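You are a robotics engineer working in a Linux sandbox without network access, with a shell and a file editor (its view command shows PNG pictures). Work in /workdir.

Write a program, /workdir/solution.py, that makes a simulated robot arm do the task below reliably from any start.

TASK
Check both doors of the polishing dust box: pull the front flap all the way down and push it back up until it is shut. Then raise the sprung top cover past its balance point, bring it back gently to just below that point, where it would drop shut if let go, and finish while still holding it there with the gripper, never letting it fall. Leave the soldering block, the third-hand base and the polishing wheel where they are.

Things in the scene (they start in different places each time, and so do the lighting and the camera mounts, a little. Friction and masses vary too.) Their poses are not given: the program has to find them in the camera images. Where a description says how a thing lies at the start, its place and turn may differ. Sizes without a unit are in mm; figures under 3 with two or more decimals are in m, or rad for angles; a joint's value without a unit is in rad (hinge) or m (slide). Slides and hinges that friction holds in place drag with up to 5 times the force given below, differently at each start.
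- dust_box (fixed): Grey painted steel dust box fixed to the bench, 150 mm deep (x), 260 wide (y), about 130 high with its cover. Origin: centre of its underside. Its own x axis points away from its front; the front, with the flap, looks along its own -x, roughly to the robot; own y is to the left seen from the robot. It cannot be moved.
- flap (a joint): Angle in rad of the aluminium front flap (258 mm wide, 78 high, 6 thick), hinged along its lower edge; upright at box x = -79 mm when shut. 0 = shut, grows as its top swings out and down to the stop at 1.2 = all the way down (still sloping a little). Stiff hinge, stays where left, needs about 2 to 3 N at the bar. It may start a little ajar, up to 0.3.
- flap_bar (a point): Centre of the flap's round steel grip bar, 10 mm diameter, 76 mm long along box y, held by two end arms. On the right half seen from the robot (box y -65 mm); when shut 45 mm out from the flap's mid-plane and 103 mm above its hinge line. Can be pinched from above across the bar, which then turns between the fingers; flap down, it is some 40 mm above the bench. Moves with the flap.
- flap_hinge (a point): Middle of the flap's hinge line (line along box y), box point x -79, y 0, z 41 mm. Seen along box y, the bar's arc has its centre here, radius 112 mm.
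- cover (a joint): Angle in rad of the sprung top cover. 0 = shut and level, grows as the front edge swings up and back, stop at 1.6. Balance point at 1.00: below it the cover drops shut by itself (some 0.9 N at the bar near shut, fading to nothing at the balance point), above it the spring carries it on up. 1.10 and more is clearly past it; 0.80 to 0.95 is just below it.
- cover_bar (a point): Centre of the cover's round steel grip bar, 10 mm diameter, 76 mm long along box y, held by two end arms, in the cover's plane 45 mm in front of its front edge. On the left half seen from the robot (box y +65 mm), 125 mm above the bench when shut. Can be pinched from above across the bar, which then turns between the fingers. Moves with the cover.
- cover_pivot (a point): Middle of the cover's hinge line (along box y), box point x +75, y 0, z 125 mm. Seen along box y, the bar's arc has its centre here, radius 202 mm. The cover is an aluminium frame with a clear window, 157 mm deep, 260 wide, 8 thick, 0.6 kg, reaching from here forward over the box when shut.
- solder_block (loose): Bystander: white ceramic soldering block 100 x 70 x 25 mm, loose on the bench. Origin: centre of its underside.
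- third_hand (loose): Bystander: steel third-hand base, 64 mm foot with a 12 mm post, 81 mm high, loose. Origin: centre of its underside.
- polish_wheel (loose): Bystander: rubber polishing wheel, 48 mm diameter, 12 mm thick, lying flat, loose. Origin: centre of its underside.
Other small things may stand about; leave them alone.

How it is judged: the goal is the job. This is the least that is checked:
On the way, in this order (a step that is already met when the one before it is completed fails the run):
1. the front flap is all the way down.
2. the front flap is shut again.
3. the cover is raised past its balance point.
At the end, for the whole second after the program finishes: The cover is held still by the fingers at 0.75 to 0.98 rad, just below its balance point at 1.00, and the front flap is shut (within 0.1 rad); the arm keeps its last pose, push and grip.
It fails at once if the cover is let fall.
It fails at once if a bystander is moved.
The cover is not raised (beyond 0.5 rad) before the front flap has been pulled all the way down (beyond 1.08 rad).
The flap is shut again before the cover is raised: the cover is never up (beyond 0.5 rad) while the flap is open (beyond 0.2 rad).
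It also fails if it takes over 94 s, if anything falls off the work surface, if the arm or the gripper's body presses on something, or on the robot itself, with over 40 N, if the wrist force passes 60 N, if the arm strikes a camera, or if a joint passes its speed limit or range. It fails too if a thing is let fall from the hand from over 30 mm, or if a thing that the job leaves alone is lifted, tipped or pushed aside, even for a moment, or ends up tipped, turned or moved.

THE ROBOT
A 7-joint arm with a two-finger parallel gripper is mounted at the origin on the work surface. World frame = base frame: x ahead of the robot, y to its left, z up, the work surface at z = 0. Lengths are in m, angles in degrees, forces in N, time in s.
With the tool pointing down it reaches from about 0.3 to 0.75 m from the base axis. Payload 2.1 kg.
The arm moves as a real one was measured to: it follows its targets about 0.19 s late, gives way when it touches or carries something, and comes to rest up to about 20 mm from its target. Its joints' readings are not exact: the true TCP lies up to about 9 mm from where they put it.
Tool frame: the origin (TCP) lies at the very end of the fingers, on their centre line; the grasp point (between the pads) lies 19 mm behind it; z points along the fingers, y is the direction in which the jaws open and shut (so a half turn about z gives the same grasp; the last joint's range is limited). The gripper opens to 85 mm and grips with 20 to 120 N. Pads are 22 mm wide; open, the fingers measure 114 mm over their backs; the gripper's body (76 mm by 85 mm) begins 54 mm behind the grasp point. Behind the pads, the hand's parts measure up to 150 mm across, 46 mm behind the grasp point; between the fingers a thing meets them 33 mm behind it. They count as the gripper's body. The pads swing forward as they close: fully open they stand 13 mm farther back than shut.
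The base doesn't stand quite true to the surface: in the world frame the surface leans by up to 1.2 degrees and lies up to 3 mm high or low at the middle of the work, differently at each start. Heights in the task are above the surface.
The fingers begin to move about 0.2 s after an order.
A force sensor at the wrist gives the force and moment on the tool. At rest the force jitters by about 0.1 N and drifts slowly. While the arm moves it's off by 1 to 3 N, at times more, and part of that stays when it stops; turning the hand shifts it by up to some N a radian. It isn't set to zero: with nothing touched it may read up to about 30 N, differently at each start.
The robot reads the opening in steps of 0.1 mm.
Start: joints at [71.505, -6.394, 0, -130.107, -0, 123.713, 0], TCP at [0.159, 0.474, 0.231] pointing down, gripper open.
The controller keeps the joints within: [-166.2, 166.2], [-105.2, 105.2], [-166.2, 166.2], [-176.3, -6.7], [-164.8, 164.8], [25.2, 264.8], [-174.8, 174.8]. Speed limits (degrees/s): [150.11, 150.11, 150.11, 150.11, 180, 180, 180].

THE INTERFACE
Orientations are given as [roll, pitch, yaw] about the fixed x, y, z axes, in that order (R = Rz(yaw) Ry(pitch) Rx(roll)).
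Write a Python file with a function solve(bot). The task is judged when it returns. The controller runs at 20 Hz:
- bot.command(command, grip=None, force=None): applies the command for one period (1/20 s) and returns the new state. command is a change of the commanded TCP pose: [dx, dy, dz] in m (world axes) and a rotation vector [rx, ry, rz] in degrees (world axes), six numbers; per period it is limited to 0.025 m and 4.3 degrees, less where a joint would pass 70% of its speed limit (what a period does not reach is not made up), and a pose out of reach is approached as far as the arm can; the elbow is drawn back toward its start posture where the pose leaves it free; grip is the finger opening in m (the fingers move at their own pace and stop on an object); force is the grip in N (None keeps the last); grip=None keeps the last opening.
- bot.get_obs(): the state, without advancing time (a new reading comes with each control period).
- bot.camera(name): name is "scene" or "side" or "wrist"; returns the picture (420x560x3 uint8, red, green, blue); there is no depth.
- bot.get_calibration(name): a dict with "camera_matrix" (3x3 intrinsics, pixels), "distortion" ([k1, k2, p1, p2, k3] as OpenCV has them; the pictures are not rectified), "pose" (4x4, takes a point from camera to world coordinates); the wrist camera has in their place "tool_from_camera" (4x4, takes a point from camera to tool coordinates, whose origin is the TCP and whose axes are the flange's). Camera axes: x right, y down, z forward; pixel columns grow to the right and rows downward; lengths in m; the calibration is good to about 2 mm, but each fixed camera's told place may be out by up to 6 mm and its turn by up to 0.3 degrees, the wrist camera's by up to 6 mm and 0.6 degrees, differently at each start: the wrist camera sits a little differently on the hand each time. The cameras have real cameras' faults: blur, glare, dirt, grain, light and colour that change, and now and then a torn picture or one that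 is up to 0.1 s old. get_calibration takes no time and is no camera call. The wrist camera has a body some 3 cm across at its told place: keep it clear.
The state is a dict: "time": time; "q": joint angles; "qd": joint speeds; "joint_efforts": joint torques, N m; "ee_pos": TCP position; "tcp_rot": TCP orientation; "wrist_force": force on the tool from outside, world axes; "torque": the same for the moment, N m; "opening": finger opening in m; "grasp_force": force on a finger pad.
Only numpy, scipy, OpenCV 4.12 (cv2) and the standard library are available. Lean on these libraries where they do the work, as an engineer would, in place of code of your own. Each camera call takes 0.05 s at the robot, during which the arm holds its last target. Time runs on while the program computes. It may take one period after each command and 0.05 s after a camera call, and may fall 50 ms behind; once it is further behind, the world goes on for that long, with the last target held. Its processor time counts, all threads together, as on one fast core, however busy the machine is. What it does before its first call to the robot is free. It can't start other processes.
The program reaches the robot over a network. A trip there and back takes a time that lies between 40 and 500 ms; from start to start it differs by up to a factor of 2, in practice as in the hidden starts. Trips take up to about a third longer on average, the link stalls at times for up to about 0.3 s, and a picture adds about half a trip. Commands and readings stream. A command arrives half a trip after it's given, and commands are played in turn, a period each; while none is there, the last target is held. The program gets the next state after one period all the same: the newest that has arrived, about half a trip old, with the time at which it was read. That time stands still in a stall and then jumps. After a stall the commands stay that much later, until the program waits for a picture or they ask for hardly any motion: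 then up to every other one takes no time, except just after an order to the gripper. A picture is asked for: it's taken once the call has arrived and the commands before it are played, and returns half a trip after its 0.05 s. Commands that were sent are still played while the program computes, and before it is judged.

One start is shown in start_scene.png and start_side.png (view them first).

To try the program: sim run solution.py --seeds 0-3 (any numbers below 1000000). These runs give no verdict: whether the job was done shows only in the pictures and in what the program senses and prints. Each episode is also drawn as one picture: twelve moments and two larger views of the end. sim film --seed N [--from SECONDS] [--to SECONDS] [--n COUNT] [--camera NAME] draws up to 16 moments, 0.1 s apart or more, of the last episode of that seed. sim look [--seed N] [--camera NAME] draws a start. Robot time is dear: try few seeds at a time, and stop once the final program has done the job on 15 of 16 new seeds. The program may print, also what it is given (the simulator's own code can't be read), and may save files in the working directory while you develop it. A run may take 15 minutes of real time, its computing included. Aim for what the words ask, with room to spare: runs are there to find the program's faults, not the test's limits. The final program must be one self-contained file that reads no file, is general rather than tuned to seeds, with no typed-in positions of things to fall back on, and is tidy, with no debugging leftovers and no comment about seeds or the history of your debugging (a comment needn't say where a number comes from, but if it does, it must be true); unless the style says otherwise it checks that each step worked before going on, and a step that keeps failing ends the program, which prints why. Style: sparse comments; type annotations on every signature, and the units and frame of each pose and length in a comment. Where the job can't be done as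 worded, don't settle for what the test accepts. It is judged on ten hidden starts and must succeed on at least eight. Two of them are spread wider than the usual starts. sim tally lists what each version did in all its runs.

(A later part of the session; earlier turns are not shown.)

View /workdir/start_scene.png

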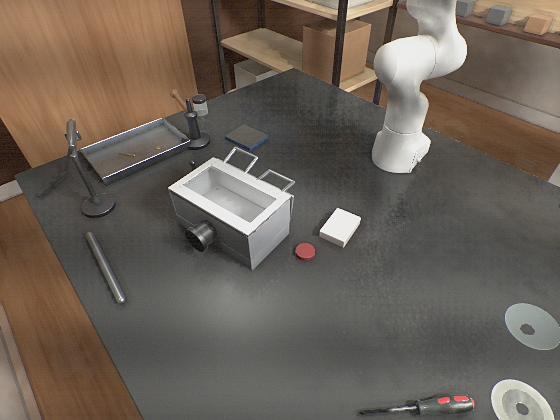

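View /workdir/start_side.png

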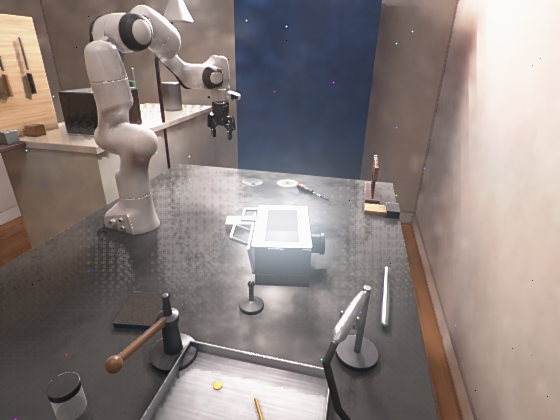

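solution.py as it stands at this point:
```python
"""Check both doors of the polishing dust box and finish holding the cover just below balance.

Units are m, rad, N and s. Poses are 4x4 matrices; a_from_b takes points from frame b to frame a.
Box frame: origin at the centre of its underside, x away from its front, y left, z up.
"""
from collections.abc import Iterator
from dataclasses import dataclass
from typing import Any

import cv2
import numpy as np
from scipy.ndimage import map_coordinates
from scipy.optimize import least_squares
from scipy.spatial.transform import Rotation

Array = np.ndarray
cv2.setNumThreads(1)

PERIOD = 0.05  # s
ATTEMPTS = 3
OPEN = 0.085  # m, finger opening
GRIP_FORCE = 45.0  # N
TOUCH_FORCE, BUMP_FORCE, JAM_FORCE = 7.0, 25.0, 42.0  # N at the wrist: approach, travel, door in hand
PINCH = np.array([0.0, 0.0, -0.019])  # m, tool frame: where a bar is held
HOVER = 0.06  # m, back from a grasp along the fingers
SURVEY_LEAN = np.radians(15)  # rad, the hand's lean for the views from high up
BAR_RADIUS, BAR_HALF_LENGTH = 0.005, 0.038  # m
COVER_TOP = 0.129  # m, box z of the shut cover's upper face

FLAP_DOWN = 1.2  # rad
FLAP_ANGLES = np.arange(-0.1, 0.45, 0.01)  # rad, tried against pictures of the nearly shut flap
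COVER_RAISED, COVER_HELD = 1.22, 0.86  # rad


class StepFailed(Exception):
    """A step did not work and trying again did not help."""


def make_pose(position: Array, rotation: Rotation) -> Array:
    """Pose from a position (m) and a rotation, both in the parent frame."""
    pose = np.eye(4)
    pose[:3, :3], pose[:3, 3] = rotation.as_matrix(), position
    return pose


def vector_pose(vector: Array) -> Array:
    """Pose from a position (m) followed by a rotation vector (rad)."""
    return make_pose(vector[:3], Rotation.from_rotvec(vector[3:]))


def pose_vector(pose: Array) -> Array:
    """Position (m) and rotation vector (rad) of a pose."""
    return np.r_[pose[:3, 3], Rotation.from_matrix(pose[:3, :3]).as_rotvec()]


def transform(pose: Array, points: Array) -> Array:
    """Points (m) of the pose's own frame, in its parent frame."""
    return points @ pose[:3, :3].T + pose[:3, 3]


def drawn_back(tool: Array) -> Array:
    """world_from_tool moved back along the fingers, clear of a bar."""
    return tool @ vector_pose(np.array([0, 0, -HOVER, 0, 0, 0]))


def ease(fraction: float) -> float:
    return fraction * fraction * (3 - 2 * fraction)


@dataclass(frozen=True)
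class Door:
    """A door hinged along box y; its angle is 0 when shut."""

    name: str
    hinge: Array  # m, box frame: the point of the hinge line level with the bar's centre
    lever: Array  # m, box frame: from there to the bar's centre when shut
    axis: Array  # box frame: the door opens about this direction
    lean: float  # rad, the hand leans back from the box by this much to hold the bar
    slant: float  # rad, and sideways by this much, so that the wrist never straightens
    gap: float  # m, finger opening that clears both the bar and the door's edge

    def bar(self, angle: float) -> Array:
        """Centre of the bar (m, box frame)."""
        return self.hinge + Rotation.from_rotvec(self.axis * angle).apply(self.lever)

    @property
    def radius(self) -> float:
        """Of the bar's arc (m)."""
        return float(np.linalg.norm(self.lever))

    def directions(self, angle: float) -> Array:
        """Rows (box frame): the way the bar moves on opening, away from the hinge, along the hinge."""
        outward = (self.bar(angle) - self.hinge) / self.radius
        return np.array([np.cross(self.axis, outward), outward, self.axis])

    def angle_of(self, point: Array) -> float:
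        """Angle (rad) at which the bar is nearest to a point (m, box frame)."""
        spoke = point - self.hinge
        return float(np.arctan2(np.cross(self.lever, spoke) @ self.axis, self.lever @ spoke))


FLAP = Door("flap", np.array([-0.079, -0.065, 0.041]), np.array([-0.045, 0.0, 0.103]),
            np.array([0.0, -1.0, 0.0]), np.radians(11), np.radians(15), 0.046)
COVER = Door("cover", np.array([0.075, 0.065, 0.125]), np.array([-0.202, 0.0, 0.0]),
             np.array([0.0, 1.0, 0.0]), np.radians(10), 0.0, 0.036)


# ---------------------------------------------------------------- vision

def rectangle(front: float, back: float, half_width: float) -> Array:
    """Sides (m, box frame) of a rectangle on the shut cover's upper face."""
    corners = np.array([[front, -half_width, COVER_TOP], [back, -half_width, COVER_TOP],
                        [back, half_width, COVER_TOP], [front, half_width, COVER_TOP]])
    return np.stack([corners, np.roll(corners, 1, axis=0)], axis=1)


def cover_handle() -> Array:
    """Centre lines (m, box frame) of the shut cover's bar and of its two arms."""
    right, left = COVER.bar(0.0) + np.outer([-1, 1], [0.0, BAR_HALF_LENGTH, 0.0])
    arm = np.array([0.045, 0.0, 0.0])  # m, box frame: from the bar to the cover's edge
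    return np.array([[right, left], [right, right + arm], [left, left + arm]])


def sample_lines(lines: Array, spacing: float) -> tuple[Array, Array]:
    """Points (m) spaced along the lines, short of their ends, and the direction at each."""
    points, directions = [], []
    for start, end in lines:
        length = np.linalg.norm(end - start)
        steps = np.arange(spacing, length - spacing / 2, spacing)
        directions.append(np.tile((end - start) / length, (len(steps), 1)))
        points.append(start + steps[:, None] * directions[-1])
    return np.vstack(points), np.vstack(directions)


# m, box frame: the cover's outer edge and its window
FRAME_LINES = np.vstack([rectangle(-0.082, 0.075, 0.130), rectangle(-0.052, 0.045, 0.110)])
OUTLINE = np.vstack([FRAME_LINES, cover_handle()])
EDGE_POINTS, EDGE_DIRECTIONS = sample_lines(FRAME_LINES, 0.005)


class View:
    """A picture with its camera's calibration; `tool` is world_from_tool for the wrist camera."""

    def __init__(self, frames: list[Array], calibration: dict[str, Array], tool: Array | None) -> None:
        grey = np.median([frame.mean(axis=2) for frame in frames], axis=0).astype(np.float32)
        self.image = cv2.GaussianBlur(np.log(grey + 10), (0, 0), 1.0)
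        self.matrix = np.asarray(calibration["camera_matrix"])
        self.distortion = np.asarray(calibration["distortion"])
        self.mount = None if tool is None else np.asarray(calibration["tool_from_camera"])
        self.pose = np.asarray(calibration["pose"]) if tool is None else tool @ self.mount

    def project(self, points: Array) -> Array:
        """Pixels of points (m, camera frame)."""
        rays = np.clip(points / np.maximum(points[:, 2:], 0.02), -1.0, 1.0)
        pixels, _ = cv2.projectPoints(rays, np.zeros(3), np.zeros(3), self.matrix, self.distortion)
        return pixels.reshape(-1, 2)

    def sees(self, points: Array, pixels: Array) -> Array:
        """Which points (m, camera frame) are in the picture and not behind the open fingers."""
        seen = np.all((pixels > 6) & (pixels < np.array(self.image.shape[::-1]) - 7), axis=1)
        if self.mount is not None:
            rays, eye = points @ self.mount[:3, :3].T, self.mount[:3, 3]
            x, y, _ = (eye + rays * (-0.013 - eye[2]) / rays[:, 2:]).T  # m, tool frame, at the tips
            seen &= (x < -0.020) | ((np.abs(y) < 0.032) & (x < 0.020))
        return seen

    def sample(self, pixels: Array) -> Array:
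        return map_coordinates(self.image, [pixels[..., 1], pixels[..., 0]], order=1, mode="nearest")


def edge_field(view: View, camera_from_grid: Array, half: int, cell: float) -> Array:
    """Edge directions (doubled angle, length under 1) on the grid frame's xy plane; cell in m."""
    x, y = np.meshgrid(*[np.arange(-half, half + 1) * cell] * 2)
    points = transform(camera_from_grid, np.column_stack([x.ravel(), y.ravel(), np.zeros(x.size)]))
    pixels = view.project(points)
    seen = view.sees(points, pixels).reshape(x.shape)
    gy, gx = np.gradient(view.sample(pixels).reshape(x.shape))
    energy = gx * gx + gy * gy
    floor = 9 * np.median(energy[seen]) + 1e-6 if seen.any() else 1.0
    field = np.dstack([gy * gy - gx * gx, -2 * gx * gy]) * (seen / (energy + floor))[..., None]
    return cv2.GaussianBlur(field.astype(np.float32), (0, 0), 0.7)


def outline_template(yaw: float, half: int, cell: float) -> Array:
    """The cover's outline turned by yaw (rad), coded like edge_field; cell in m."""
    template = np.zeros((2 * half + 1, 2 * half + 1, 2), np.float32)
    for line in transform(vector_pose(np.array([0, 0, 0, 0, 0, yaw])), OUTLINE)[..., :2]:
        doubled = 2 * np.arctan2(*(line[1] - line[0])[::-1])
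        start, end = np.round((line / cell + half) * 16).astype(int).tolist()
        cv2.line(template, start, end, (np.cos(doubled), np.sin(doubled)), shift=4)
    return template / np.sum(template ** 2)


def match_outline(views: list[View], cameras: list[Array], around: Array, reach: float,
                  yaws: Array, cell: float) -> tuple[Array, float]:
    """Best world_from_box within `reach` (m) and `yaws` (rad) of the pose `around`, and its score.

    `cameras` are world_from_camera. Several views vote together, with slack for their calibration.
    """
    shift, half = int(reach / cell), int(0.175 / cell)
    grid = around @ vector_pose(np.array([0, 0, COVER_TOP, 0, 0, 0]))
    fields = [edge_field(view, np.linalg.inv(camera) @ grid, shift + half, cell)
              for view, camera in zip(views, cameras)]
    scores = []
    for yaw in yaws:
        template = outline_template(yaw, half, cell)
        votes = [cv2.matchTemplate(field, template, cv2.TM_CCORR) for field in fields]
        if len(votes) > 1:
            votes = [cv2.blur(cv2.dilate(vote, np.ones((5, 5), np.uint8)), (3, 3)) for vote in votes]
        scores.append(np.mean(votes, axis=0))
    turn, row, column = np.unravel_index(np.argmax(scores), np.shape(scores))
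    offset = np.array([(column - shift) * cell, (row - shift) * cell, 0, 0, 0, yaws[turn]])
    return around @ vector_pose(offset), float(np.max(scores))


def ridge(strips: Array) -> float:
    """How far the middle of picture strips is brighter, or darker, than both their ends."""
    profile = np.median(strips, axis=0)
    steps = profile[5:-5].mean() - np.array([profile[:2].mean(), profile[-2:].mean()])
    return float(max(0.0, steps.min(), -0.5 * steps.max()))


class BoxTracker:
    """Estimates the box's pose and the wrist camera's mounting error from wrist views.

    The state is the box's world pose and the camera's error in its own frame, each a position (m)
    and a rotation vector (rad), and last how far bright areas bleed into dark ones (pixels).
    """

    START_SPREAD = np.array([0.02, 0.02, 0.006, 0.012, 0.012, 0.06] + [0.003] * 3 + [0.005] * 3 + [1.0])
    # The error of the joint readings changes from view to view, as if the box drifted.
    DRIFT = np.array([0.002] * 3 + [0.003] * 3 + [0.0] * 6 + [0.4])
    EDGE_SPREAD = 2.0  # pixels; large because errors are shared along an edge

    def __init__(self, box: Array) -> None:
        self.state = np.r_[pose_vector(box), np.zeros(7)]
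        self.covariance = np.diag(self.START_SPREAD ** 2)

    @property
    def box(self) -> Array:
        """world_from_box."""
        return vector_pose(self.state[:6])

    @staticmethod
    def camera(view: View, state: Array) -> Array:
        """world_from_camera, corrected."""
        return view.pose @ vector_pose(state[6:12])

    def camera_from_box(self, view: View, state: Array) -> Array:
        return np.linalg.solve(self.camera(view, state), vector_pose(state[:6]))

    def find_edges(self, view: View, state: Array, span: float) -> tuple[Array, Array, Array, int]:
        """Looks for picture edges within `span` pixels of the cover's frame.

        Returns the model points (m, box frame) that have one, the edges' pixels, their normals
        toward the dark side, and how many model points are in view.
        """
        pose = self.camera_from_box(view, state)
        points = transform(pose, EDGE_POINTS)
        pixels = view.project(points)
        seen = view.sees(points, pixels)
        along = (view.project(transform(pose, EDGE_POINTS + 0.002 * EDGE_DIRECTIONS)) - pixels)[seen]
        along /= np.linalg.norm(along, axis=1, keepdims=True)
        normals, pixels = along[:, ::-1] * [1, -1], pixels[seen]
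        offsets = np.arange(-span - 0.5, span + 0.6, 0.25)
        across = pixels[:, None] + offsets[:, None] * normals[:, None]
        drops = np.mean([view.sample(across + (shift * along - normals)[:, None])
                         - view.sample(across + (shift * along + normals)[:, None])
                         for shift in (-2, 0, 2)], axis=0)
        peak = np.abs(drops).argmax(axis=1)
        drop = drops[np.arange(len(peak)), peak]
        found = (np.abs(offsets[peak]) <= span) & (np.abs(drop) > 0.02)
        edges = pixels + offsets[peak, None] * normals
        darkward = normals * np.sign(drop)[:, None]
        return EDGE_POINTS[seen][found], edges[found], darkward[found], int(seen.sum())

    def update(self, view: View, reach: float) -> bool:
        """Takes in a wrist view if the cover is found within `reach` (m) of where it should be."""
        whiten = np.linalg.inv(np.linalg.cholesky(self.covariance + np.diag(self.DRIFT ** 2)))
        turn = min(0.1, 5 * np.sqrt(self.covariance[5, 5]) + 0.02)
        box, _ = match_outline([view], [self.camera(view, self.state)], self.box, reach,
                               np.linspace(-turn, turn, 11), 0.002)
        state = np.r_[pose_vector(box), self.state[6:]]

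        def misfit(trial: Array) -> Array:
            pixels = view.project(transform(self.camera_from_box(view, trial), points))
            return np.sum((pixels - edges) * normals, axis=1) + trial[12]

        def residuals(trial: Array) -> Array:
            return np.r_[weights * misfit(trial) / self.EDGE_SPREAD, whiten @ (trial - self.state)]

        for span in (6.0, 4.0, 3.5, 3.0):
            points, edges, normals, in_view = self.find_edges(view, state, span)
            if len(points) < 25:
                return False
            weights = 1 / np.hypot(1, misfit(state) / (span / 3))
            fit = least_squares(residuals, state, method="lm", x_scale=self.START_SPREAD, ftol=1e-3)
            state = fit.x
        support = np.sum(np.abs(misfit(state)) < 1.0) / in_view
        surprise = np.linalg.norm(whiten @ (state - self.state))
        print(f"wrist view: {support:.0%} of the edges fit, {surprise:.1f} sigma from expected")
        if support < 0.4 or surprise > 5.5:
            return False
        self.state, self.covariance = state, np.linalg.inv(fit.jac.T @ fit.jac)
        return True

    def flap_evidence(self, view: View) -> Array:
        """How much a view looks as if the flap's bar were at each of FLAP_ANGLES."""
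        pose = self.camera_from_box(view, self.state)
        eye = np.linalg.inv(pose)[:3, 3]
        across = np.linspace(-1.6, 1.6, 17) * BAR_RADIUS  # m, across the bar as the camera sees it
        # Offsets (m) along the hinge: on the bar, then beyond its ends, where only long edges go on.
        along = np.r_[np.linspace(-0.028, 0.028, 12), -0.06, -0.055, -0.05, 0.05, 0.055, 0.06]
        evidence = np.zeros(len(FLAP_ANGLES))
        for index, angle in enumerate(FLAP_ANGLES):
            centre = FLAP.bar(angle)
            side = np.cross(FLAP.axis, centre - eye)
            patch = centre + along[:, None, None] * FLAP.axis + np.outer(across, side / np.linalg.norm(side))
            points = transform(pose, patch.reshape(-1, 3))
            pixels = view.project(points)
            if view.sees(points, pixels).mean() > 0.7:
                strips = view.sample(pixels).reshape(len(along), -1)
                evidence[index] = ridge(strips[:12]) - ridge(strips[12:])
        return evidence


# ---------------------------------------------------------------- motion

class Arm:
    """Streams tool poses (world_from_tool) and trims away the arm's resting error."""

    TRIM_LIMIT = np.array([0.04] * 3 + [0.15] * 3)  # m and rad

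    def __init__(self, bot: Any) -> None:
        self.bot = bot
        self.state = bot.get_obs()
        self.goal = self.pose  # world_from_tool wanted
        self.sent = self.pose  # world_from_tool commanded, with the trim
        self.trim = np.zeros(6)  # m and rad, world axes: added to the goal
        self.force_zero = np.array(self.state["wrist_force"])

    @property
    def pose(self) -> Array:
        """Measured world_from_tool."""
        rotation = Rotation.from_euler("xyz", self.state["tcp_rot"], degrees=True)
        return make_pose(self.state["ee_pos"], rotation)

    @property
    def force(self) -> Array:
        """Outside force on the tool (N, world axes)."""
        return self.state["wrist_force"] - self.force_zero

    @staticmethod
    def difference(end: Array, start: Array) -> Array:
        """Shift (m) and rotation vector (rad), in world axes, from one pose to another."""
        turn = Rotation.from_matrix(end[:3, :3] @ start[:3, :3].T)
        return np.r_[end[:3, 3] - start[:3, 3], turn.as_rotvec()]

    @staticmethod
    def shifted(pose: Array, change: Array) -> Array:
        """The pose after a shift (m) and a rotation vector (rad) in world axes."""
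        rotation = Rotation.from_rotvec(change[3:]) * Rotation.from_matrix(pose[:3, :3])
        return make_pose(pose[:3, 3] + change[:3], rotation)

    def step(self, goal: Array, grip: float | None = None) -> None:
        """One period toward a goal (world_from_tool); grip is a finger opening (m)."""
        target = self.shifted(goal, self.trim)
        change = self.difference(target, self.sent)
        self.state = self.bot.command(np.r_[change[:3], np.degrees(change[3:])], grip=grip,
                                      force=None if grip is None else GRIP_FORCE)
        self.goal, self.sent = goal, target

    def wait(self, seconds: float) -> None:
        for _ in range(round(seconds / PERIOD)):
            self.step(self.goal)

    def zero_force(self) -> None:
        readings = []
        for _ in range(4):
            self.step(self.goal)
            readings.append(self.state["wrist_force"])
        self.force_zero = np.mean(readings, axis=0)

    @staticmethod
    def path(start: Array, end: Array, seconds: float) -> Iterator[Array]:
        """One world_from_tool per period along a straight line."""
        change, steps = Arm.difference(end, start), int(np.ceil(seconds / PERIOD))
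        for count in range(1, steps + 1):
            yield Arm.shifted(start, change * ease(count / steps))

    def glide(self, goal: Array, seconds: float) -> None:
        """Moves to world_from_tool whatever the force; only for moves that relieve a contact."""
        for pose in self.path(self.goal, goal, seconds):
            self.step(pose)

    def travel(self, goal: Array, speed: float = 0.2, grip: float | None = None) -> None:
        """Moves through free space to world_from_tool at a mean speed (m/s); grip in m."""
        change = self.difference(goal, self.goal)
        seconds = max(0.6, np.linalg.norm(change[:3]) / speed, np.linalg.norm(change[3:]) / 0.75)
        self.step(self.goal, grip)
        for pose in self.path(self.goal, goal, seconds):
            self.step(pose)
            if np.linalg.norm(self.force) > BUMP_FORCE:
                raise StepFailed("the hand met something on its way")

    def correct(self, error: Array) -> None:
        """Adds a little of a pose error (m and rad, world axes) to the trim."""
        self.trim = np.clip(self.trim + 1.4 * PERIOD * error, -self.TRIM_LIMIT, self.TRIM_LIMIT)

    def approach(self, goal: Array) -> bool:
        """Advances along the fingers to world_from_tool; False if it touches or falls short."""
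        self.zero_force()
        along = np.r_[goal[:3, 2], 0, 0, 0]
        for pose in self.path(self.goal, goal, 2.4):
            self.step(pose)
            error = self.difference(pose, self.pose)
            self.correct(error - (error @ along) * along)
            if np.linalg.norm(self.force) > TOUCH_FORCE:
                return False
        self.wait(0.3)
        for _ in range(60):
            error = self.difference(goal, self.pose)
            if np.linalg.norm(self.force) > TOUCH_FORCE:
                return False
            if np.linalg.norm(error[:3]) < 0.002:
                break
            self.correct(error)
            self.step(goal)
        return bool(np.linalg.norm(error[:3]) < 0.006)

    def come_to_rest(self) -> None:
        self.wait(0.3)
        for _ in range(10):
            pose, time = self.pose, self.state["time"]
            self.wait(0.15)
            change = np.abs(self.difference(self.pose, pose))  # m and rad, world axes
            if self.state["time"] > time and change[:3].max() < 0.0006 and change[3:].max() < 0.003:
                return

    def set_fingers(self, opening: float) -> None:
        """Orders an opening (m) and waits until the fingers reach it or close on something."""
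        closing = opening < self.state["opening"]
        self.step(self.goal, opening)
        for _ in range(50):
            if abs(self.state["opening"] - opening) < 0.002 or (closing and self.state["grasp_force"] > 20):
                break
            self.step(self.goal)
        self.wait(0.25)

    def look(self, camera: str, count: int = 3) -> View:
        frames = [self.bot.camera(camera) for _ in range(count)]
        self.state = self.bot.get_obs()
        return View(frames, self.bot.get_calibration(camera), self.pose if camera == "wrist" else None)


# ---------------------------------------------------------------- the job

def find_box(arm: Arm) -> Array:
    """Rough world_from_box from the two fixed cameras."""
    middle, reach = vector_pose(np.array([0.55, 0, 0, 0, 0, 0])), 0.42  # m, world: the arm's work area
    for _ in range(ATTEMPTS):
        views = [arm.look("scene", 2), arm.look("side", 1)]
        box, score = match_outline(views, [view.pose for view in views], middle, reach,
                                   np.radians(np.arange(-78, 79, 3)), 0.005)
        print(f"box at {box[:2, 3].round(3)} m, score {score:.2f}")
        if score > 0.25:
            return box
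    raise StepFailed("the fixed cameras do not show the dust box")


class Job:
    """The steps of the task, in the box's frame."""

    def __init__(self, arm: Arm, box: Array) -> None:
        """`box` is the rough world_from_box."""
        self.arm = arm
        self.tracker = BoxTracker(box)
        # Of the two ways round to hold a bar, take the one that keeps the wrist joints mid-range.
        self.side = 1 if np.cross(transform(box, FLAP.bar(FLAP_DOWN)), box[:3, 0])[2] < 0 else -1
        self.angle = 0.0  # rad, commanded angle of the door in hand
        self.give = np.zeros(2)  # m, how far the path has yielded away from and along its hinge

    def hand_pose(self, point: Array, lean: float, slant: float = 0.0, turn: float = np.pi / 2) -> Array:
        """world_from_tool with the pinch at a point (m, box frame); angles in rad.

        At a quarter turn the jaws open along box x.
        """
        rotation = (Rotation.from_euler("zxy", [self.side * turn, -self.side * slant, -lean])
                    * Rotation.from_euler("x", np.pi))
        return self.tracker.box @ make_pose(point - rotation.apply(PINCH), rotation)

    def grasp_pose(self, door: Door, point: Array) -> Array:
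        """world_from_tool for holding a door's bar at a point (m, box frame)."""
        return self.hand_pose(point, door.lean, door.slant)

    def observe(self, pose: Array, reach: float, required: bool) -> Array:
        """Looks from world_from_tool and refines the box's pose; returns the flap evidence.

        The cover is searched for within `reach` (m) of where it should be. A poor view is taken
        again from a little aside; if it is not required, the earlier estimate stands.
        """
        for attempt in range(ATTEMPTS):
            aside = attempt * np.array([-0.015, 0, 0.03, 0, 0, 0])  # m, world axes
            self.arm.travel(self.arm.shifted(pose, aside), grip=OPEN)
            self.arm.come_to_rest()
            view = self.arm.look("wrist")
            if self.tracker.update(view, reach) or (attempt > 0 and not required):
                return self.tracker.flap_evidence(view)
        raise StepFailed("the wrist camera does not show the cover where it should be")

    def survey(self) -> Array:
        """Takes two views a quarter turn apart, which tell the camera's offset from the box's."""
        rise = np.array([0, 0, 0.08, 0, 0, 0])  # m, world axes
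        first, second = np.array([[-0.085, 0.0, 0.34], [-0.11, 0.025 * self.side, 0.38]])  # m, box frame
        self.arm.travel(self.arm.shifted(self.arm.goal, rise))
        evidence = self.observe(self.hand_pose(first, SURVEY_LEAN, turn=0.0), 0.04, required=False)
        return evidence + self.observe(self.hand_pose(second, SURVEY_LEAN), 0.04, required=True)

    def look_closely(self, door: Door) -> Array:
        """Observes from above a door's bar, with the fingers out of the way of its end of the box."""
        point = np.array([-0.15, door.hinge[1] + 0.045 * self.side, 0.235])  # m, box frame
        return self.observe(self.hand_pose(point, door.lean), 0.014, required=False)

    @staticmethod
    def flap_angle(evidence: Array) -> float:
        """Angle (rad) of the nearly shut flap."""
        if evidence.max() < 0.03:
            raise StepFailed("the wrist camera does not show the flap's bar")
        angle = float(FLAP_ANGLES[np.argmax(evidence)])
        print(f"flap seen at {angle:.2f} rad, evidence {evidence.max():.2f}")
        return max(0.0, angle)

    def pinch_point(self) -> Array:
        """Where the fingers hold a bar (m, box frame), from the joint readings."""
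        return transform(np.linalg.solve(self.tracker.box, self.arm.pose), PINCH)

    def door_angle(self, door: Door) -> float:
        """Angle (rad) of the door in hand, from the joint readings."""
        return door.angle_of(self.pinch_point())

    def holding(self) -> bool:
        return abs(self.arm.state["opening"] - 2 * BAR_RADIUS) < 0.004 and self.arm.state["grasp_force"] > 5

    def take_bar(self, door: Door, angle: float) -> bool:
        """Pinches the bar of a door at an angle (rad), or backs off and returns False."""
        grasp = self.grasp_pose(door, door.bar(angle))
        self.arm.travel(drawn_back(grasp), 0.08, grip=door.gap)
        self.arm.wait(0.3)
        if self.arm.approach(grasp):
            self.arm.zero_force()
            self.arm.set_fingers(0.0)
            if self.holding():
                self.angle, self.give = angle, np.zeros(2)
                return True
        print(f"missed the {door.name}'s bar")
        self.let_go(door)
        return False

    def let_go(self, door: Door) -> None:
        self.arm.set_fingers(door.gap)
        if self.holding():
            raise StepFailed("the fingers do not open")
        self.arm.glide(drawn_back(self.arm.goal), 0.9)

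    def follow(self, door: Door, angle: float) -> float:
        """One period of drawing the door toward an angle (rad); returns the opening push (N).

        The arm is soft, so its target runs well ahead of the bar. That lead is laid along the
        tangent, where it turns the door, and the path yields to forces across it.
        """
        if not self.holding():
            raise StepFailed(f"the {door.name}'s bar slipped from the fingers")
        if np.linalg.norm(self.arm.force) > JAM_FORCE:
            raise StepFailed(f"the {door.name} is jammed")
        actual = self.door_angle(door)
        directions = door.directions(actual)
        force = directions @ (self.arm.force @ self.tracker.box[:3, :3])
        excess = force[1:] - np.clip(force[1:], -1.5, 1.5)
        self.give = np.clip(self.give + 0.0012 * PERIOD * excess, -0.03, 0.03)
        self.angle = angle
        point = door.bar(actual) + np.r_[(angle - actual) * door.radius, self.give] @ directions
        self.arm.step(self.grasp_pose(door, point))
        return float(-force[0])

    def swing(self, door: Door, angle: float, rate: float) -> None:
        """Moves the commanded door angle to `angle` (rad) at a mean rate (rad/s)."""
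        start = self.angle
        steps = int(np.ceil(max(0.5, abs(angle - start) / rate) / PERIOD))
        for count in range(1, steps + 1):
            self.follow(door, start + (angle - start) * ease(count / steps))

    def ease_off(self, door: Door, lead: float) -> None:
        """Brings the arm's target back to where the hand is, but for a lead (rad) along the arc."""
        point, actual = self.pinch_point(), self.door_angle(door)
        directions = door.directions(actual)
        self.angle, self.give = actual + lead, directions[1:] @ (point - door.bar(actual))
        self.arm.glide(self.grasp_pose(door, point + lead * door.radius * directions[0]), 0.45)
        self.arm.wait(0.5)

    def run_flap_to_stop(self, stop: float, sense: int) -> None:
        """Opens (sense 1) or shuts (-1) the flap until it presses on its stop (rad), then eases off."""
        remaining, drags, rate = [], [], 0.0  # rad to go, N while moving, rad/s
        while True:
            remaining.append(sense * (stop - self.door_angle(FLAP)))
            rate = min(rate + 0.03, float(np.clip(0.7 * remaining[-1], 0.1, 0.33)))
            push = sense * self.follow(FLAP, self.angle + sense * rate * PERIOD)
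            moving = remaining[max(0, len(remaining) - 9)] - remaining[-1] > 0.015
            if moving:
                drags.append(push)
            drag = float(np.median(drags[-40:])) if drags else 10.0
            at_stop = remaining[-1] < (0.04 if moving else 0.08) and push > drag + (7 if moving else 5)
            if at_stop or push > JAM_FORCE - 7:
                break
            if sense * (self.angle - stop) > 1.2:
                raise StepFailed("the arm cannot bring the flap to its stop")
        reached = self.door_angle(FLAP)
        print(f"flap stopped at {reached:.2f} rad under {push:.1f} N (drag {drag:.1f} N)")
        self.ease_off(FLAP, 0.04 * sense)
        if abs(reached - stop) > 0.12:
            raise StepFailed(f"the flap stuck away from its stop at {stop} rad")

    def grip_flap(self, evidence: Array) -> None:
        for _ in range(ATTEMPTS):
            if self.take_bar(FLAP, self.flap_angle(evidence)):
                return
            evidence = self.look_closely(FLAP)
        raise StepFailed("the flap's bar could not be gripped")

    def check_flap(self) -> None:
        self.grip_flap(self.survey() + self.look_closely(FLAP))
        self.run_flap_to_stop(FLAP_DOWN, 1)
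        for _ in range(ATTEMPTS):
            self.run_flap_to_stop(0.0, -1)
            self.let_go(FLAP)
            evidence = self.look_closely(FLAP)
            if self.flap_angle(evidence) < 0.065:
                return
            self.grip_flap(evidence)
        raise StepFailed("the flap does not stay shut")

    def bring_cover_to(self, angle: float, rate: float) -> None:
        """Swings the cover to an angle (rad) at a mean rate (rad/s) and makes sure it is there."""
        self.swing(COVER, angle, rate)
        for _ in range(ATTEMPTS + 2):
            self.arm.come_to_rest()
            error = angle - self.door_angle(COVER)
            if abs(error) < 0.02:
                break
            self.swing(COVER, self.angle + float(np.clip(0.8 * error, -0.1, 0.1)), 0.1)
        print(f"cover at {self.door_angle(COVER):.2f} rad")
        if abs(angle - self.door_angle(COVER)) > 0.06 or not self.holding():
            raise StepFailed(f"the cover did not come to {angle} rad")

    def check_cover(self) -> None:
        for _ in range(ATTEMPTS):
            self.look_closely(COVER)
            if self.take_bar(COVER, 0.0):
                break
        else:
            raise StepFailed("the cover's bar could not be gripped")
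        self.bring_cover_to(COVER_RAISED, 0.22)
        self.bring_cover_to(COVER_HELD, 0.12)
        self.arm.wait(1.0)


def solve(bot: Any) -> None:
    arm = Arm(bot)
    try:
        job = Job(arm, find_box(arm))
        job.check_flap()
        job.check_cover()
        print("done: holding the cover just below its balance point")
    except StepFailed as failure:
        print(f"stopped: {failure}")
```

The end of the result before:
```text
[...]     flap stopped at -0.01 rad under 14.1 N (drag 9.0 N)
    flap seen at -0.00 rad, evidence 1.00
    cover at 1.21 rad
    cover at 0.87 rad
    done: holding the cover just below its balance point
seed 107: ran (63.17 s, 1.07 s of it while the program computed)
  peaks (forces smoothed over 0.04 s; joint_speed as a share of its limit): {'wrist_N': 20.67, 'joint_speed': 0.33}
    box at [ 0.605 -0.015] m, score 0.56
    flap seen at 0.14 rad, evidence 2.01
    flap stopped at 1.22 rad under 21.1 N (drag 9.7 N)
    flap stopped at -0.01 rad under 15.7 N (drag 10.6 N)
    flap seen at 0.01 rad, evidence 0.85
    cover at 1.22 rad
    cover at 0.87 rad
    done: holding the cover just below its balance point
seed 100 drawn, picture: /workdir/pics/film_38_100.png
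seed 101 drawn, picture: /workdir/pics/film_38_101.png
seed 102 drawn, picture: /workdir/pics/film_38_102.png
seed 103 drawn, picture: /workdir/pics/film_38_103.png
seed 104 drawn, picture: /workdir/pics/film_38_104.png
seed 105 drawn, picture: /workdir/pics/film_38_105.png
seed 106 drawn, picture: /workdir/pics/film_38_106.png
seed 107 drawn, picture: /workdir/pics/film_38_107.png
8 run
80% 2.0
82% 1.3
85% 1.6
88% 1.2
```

```bash
cd /workdir; sim run solution.py --seeds 108-115 > b.log; grep -v -e printed -e 'wrist view' -e drawn b.log; grep 'wrist view' b.log | awk '{print $3,$8}' | sort -n | head -4
python3 - <<'EOF'
import cv2,glob,numpy as np
T=[];U=[]
for s in range(100,116):
    im=cv2.imread(glob.glob(f'pics/film_*_{s}.png')[0])
    a=im[0:225,0:300];b=im[450:675,900:1200];c=cv2.resize(im[675:,600:],(300,225),interpolation=cv2.INTER_AREA)
    t=np.hstack([a,b,c]).copy();cv2.putText(t,str(s),(5,215),0,.7,(0,255,255),2);T.append(t)
cv2.imwrite('m.png',np.vstack([np.hstack(T[i:i+2]) for i in range(0,16,2)]))
EOF
```

View /workdir/m.png

```text
seed 108: ran (58.99 s, 0.89 s of it while the program computed)
  peaks (forces smoothed over 0.04 s; joint_speed as a share of its limit): {'wrist_N': 23.75, 'joint_speed': 0.34}
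    box at [0.565 0.14 ] m, score 0.60
    flap seen at 0.07 rad, evidence 2.13
    flap stopped at 1.22 rad under 21.1 N (drag 9.8 N)
    flap stopped at -0.01 rad under 15.6 N (drag 10.6 N)
    flap seen at 0.01 rad, evidence 0.91
    cover at 1.21 rad
    cover at 0.87 rad
    done: holding the cover just below its balance point
seed 109: ran (59.99 s, 0.85 s of it while the program computed)
  peaks (forces smoothed over 0.04 s; joint_speed as a share of its limit): {'wrist_N': 22.25, 'joint_speed': 0.33}
    box at [0.56  0.095] m, score 0.56
    flap seen at 0.18 rad, evidence 2.31
    flap stopped at 1.20 rad under 16.9 N (drag 6.2 N)
    flap stopped at -0.02 rad under 11.7 N (drag 6.7 N)
    flap seen at -0.00 rad, evidence 1.13
    cover at 1.20 rad
    cover at 0.87 rad
    done: holding the cover just below its balance point
seed 110: ran (60.95 s, 0.84 s of it while the program computed)
  peaks (forces smoothed over 0.04 s; joint_speed as a share of its limit): {'wrist_N': 14.63, 'joint_speed': 0.33}
    box at [0.63 0.11] m, score 0.40
    flap seen at 0.06 rad, evidence 1.84
    flap stopped at 1.18 rad under 11.7 N (drag 6.6 N)
    flap stopped at -0.03 rad under 12.3 N (drag 7.3 N)
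    flap seen at -0.01 rad, evidence 0.66
    cover at 1.21 rad
    cover at 0.87 rad
    done: holding the cover just below its balance point
seed 111: ran (62.22 s, 0.79 s of it while the program computed)
  peaks (forces smoothed over 0.04 s; joint_speed as a share of its limit): {'wrist_N': 15.04, 'joint_speed': 0.32}
    box at [ 0.585 -0.07 ] m, score 0.48
    flap seen at 0.23 rad, evidence 1.99
    flap stopped at 1.18 rad under 12.1 N (drag 7.0 N)
    flap stopped at -0.01 rad under 13.0 N (drag 7.9 N)
    flap seen at -0.00 rad, evidence 0.75
    cover at 1.21 rad
    cover at 0.87 rad
    done: holding the cover just below its balance point
seed 112: ran (59.3 s, 0.93 s of it while the program computed)
  peaks (forces smoothed over 0.04 s; joint_speed as a share of its limit): {'wrist_N': 19.24, 'joint_speed': 0.34}
    box at [0.55  0.145] m, score 0.40
    flap seen at 0.02 rad, evidence 1.76
    flap stopped at 1.20 rad under 21.0 N (drag 8.8 N)
    flap stopped at -0.01 rad under 14.8 N (drag 9.5 N)
    flap seen at -0.02 rad, evidence 0.59
    cover at 1.22 rad
    cover at 0.87 rad
    done: holding the cover just below its balance point
seed 113: ran (59.84 s, 0.89 s of it while the program computed)
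  peaks (forces smoothed over 0.04 s; joint_speed as a share of its limit): {'wrist_N': 17.34, 'joint_speed': 0.32}
    box at [0.605 0.055] m, score 0.44
    flap seen at 0.13 rad, evidence 1.71
    flap stopped at 1.19 rad under 14.9 N (drag 9.5 N)
    flap stopped at -0.03 rad under 15.5 N (drag 10.4 N)
    flap seen at -0.00 rad, evidence 0.59
    cover at 1.21 rad
    cover at 0.87 rad
    done: holding the cover just below its balance point
seed 114: ran (63.46 s, 0.97 s of it while the program computed)
  peaks (forces smoothed over 0.04 s; joint_speed as a share of its limit): {'wrist_N': 21.82, 'joint_speed': 0.33}
    box at [ 0.62  -0.065] m, score 0.55
    flap seen at 0.18 rad, evidence 2.80
    flap stopped at 1.19 rad under 17.7 N (drag 12.5 N)
    flap stopped at -0.02 rad under 17.8 N (drag 12.7 N)
    flap seen at -0.00 rad, evidence 1.01
    cover at 1.21 rad
    cover at 0.87 rad
    done: holding the cover just below its balance point
seed 115: ran (57.21 s, 0.82 s of it while the program computed)
  peaks (forces smoothed over 0.04 s; joint_speed as a share of its limit): {'wrist_N': 24.77, 'joint_speed': 0.31}
    box at [0.54 0.11] m, score 0.52
    flap seen at -0.01 rad, evidence 2.06
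    flap stopped at 1.21 rad under 21.3 N (drag 9.3 N)
    flap stopped at -0.01 rad under 15.2 N (drag 10.1 N)
    flap seen at -0.01 rad, evidence 0.65
    cover at 1.21 rad
    cover at 0.87 rad
    done: holding the cover just below its balance point
8 run
58% 2.0
64% 1.8
73% 1.4
77% 1.9
```

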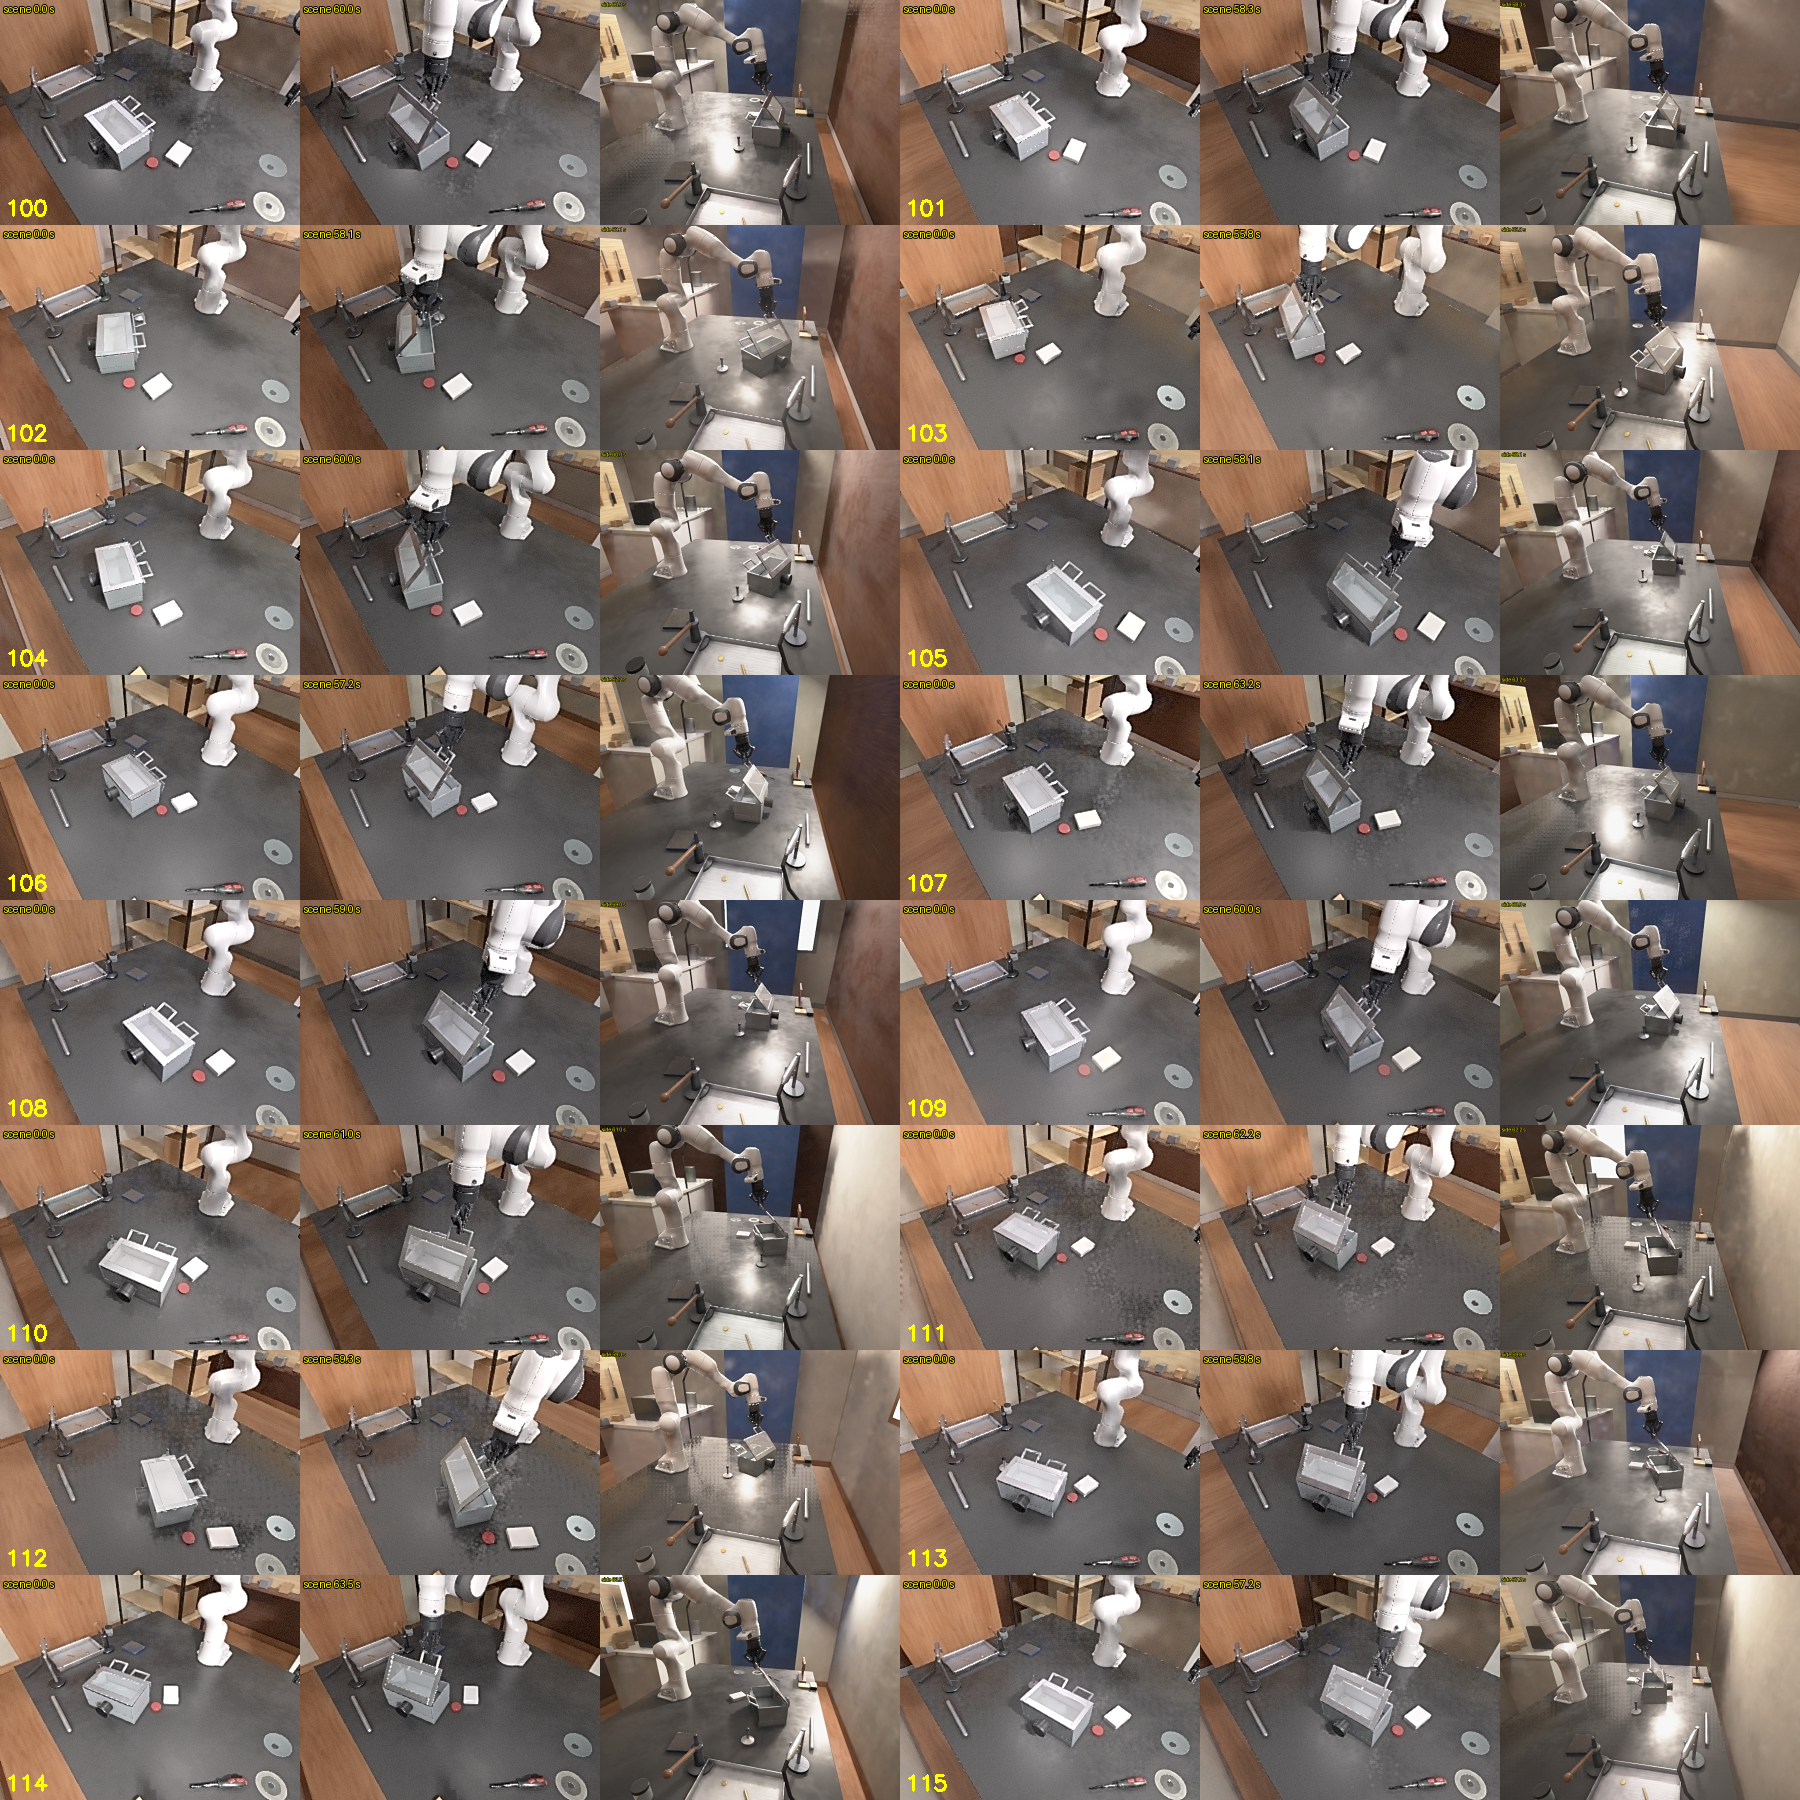

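```bash
cd /workdir; for s in $(seq 100 115); do sim film --seed $s --from 0 --to 50 --n 3 --camera side; done > f.log; python3 - <<'EOF'
import cv2,numpy as np
T=[]
for s,l in zip(range(100,116),open('f.log')):
    im=cv2.imread(l.split()[-1]);w=im.shape[1]//3;h=int(w*.75)
    t=np.hstack([cv2.resize(im[int(h*.36):int(h*.84),k*w+int(w*.3):k*w+int(w*.72)],(300,250),interpolation=cv2.INTER_CUBIC) for k in range(3)]).copy()
    cv2.putText(t,str(s),(5,240),0,.7,(0,255,255),2);T.append(t)
print(im.shape)
cv2.imwrite('m.png',np.vstack([np.hstack(T[i:i+2]) for i in range(0,16,2)]))
EOF
sim tally | tail -20; md5sum solution.py
```

View /workdir/m.png

```text
(900, 1200, 3)
version 1, dev/probe.py: 1 runs, on seeds 1; peak wrist force 1 N, highest fall 0 mm, largest shift of a thing to be left alone 0 mm
version 2, dev/stills.py: 14 runs, on seeds 0-13; peak wrist force 0 N, highest fall 0 mm, largest shift of a thing to be left alone 0 mm
version 3, dev/logged.py: 1 runs, on seeds 1; peak wrist force 23 N, highest fall 0 mm, largest shift of a thing to be left alone 0 mm
version 4, dev/logged.py: 3 runs, on seeds 0,3,7; peak wrist force 32 N, highest fall 0 mm, largest shift of a thing to be left alone 0 mm
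version 5, dev/logged.py: 4 runs, on seeds 2,5,8,12; peak wrist force 33 N, highest fall 0 mm, largest shift of a thing to be left alone 0 mm
version 6, dev/logged.py: 2 runs, on seeds 5,12; peak wrist force 19 N, highest fall 0 mm, largest shift of a thing to be left alone 0 mm
version 7, dev/logged.py: 4 runs, on seeds 20-23; peak wrist force 23 N, highest fall 0 mm, largest shift of a thing to be left alone 0 mm
version 8, dev/faulty.py: 1 runs, on seeds 4; peak wrist force 17 N, highest fall 0 mm, largest shift of a thing to be left alone 0 mm
version 9, solution.py as it stands: 16 runs, on seeds 100-115; peak wrist force 25 N, highest fall 0 mm, largest shift of a thing to be left alone 0 mm
dbf76c1b849cda73b3a5db6145695997  solution.py
```

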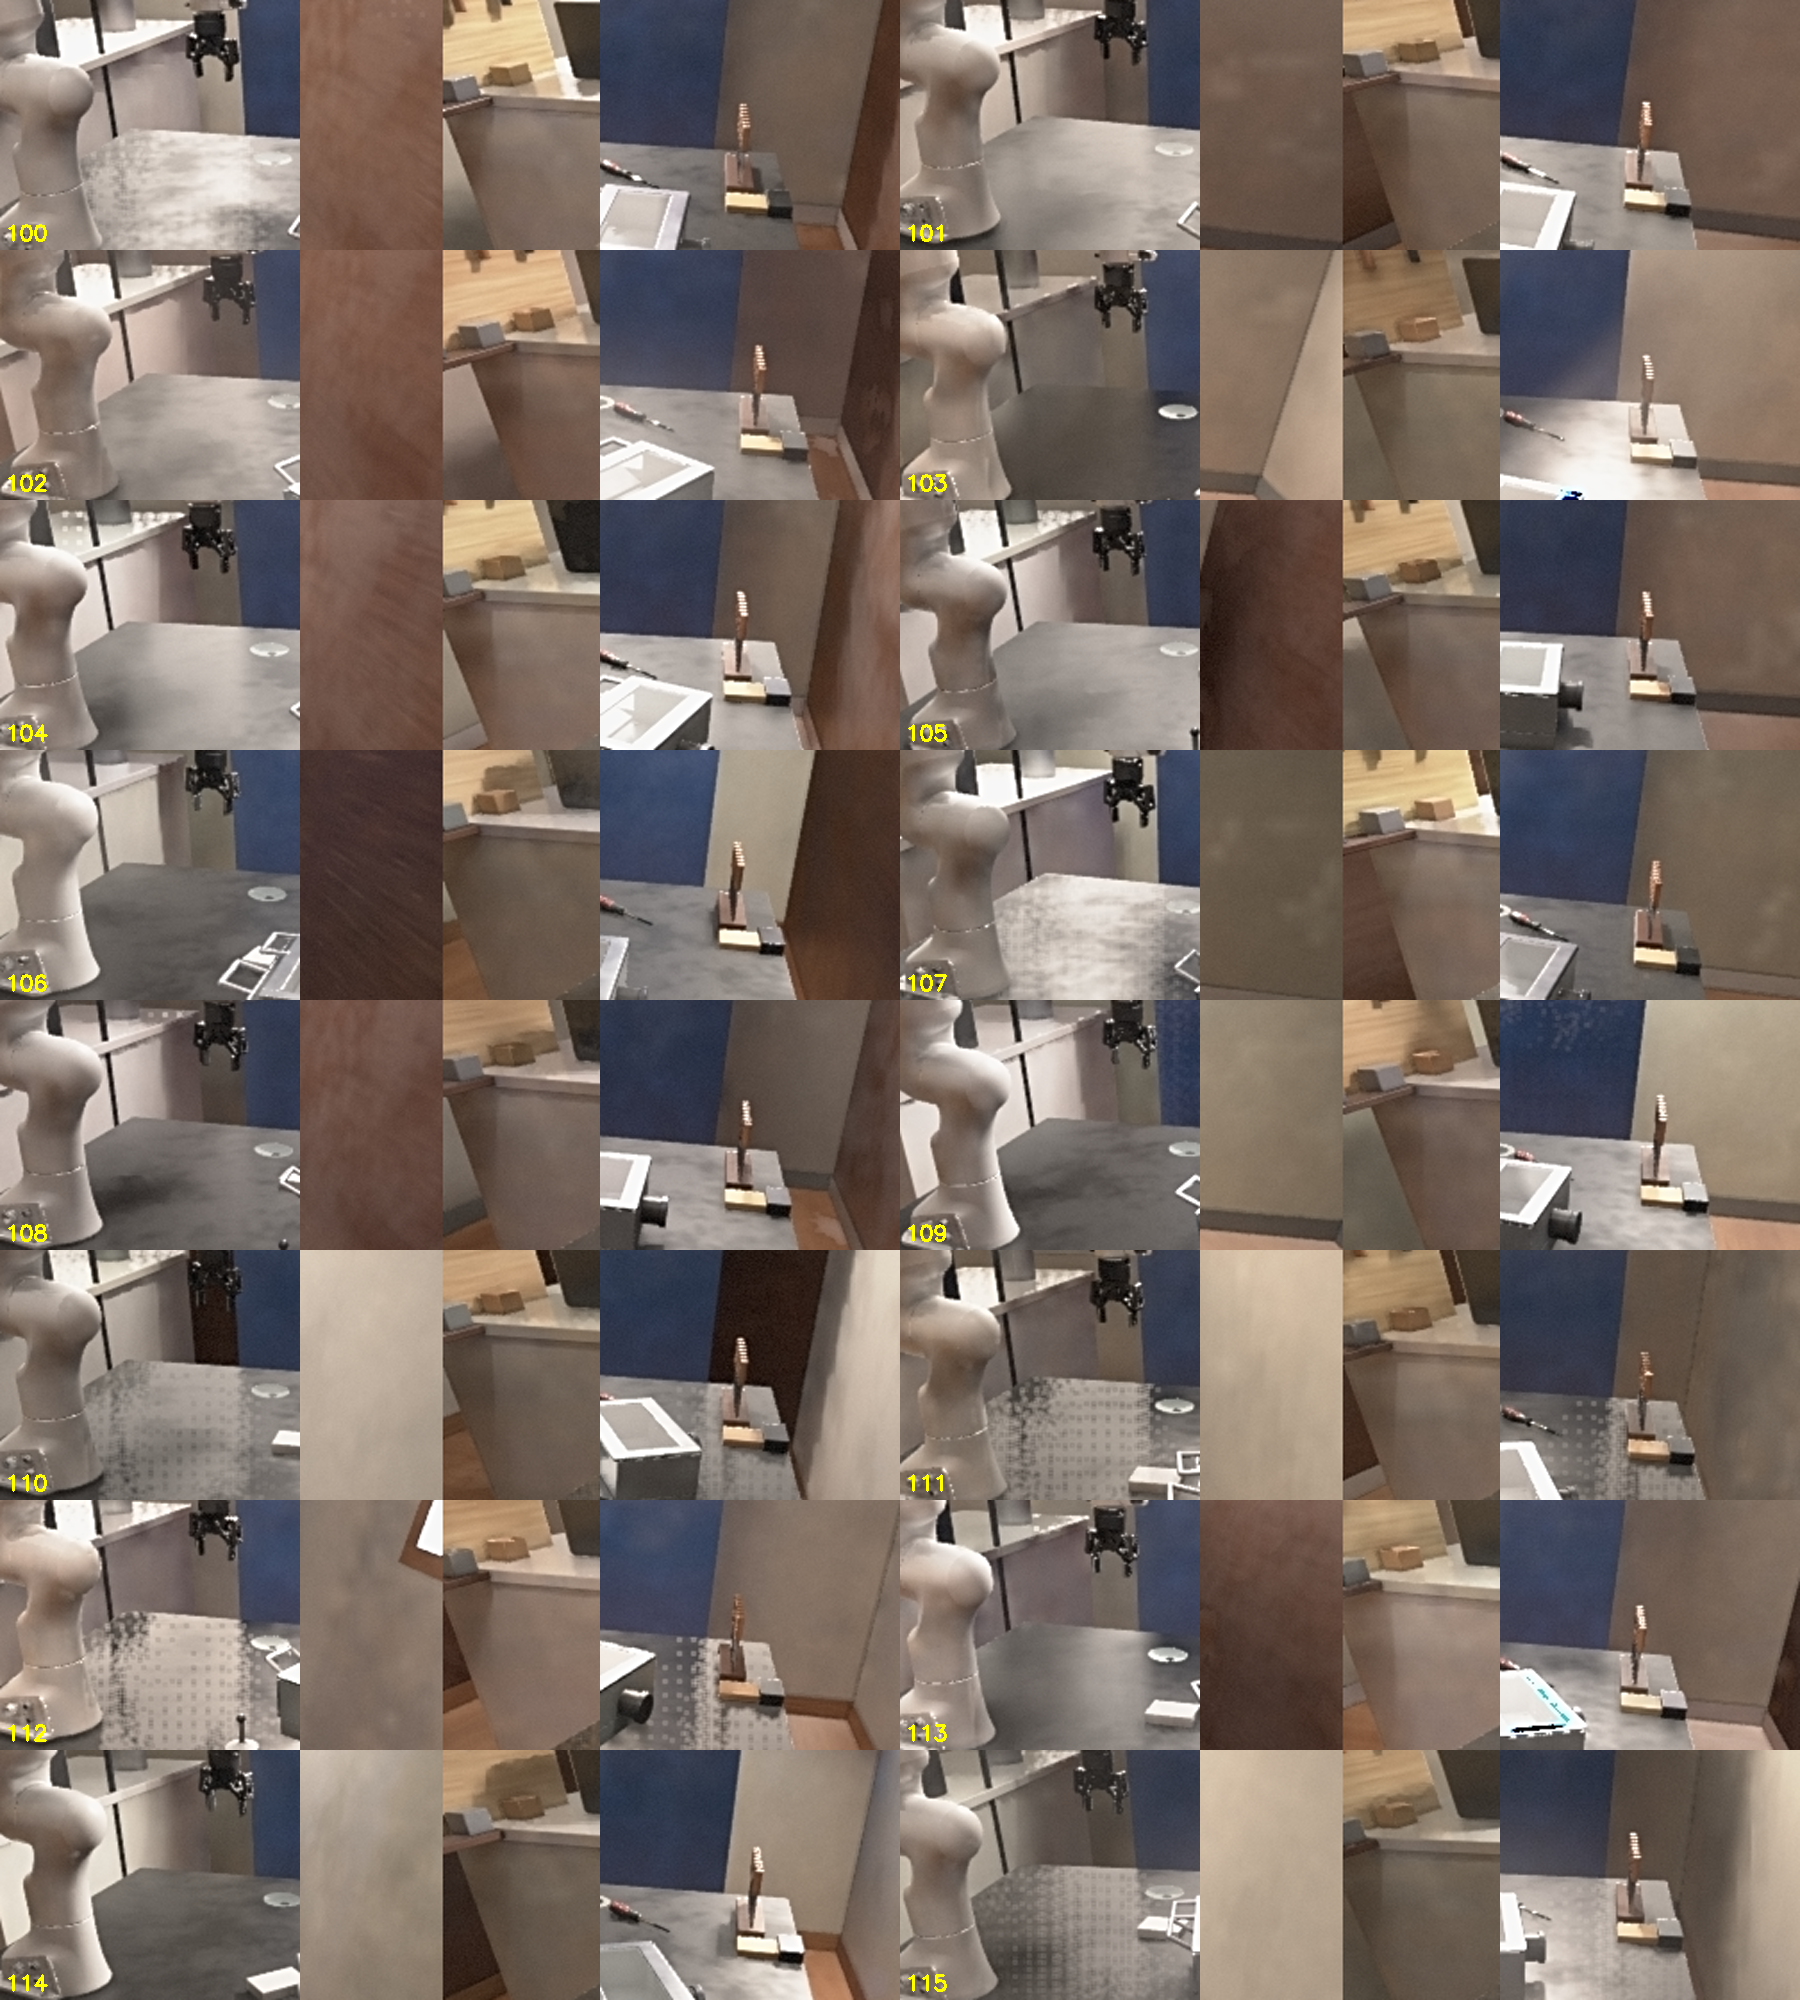

